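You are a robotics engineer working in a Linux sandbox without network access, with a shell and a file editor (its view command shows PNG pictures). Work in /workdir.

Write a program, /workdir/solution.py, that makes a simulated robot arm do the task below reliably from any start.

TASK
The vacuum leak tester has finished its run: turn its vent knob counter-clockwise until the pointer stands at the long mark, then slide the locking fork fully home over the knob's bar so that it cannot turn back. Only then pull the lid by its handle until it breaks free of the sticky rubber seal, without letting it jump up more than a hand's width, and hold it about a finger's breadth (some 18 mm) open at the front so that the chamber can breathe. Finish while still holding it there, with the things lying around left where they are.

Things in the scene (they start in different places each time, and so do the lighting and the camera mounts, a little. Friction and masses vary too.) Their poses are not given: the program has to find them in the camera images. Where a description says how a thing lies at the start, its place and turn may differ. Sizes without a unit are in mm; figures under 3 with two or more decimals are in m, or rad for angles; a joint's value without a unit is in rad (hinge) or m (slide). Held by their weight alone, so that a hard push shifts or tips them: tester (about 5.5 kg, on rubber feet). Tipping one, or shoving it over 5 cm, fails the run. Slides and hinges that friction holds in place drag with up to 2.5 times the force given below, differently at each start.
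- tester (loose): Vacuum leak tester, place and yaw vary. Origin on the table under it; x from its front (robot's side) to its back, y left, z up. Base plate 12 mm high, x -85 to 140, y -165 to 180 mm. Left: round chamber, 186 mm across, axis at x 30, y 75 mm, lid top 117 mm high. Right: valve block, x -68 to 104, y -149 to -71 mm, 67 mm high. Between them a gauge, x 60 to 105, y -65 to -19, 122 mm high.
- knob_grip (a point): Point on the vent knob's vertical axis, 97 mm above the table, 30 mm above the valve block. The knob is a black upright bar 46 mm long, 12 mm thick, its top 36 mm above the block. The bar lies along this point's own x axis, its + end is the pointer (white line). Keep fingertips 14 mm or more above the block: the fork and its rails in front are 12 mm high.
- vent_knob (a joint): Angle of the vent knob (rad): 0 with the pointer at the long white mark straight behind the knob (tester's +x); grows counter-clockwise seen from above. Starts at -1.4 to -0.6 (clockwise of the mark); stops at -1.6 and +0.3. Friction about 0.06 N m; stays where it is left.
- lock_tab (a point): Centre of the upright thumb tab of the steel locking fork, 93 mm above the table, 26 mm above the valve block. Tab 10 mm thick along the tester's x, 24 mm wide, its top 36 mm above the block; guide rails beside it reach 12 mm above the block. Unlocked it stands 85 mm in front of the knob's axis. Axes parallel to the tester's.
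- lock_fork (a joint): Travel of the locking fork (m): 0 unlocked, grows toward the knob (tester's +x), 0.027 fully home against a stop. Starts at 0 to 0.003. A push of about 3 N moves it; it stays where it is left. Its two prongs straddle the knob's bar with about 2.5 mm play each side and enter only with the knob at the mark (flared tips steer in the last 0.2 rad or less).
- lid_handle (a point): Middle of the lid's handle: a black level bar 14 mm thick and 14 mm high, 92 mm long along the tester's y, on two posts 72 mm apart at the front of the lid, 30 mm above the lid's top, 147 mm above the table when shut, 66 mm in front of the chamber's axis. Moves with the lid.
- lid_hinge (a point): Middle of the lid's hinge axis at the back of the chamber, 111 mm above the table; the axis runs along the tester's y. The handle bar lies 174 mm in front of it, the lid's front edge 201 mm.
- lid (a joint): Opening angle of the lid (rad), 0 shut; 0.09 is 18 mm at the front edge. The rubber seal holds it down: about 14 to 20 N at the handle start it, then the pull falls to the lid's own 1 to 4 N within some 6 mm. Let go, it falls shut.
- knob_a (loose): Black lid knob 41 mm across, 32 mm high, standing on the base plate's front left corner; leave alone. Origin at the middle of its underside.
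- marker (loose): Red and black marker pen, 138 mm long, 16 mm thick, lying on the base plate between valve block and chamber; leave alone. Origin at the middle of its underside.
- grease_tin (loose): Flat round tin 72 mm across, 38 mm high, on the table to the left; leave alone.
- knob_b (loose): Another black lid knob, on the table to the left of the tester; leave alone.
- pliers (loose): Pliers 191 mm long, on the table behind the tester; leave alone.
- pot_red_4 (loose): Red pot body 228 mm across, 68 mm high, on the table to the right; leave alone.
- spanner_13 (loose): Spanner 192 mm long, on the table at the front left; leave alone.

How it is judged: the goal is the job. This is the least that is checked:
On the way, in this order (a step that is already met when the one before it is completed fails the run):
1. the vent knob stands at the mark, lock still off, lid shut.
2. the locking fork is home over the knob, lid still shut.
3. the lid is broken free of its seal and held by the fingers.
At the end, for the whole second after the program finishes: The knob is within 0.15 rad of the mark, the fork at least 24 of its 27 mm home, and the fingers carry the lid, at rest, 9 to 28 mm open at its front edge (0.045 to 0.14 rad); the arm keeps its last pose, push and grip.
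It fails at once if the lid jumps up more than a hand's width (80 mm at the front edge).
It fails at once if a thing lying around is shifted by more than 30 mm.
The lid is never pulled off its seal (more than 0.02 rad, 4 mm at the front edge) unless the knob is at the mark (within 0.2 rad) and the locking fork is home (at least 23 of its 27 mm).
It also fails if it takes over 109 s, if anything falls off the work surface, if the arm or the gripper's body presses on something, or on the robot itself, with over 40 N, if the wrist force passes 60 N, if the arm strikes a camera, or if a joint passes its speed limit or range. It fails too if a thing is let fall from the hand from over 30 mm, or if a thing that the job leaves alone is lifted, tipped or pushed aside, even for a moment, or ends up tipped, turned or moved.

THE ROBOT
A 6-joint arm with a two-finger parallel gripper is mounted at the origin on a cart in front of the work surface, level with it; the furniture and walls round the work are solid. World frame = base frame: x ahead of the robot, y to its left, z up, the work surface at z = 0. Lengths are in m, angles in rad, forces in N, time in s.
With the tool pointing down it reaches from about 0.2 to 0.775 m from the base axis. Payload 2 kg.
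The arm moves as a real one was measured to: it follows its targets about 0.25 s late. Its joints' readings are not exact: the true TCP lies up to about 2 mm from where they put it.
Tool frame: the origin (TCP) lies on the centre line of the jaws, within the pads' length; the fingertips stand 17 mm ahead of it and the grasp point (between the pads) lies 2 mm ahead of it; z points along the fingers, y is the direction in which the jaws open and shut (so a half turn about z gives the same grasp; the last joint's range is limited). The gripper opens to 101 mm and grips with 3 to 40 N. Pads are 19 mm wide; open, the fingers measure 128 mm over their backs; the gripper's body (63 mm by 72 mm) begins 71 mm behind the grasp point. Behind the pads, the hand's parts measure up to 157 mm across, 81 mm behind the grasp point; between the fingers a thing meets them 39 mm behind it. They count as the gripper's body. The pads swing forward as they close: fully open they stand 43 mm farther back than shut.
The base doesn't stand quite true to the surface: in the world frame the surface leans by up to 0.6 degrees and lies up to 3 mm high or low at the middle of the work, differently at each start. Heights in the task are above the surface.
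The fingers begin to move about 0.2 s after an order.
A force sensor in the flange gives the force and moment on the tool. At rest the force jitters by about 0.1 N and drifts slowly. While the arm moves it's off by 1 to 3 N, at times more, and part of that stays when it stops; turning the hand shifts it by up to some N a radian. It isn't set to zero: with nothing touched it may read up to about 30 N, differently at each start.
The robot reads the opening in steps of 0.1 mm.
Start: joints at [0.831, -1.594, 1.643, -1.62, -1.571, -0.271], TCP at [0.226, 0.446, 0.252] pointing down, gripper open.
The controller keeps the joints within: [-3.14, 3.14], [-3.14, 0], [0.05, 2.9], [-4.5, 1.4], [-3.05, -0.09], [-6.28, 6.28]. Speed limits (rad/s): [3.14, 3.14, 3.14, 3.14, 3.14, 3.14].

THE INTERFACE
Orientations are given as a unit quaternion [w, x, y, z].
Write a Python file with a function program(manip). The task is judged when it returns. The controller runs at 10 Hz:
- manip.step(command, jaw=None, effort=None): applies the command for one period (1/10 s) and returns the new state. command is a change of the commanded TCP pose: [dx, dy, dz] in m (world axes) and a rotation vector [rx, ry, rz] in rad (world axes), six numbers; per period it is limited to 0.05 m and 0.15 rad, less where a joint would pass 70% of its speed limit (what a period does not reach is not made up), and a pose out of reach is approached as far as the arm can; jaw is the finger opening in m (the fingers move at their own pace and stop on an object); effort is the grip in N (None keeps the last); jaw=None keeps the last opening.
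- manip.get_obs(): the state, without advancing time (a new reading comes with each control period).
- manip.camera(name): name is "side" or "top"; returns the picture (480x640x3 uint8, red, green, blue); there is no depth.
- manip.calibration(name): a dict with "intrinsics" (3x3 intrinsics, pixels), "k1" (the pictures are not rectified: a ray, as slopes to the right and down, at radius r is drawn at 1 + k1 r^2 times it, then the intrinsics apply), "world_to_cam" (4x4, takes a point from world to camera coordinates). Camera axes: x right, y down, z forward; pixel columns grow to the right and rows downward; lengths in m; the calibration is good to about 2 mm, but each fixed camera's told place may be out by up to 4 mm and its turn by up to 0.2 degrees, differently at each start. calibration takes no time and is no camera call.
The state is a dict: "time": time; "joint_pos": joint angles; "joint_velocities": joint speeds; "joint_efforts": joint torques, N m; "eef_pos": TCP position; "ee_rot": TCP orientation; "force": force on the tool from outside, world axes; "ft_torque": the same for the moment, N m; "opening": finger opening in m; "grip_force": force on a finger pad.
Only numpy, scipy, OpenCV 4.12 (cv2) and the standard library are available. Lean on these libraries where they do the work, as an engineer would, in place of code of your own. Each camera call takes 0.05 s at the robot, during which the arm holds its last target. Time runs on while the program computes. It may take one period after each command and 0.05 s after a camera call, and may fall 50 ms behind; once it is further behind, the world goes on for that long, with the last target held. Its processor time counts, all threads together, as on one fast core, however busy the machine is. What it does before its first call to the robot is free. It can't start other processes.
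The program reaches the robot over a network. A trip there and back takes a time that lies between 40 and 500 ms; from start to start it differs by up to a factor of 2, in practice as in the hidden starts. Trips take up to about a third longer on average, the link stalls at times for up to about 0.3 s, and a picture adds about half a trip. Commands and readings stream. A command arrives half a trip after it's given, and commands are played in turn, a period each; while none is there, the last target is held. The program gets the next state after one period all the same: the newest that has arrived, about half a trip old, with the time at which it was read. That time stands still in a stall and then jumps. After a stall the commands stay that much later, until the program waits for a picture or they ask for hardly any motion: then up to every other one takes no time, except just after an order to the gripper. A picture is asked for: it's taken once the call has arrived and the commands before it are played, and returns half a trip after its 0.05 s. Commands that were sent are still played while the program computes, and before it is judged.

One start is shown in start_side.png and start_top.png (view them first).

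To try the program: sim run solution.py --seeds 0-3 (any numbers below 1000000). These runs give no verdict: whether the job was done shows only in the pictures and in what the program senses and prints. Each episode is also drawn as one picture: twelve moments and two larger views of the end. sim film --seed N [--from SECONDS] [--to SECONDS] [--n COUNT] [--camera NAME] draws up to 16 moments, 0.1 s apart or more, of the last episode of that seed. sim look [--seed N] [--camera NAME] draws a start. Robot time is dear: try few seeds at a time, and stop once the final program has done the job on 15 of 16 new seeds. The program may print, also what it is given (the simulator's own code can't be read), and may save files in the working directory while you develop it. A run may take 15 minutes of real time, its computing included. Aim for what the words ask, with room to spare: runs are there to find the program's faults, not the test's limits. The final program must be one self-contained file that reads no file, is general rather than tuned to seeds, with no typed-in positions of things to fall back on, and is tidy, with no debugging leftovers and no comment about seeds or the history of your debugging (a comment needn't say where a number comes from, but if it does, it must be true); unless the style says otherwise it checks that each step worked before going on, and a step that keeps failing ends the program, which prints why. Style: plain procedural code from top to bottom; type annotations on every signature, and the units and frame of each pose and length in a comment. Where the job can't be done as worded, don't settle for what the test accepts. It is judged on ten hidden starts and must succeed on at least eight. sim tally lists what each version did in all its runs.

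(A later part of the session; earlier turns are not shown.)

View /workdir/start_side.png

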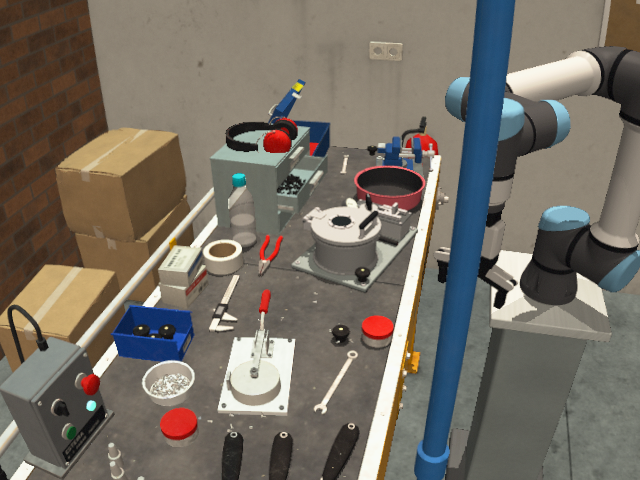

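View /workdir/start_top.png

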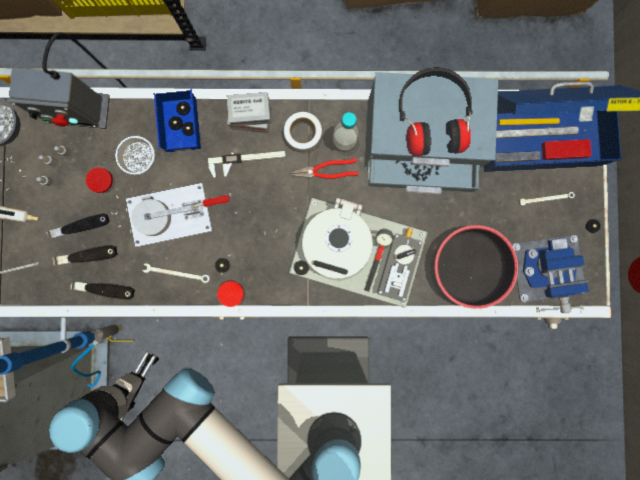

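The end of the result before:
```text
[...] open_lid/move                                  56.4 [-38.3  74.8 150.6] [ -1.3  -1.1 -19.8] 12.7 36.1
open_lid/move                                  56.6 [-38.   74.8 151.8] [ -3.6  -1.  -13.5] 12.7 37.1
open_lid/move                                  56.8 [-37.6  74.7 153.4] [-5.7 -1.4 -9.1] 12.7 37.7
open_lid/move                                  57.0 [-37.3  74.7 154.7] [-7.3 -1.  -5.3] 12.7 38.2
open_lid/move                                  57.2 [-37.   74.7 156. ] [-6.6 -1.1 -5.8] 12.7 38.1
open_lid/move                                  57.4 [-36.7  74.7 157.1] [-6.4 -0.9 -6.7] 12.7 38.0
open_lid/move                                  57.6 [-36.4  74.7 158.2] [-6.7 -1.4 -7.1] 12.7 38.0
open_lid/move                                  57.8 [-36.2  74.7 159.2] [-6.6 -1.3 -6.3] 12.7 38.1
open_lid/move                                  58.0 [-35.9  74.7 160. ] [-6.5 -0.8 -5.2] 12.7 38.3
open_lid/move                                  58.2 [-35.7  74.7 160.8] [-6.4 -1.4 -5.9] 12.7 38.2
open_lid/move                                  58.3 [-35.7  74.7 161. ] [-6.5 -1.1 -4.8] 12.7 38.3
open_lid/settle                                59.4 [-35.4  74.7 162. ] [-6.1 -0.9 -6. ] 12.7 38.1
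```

View /workdir/pics/film_10_0.png

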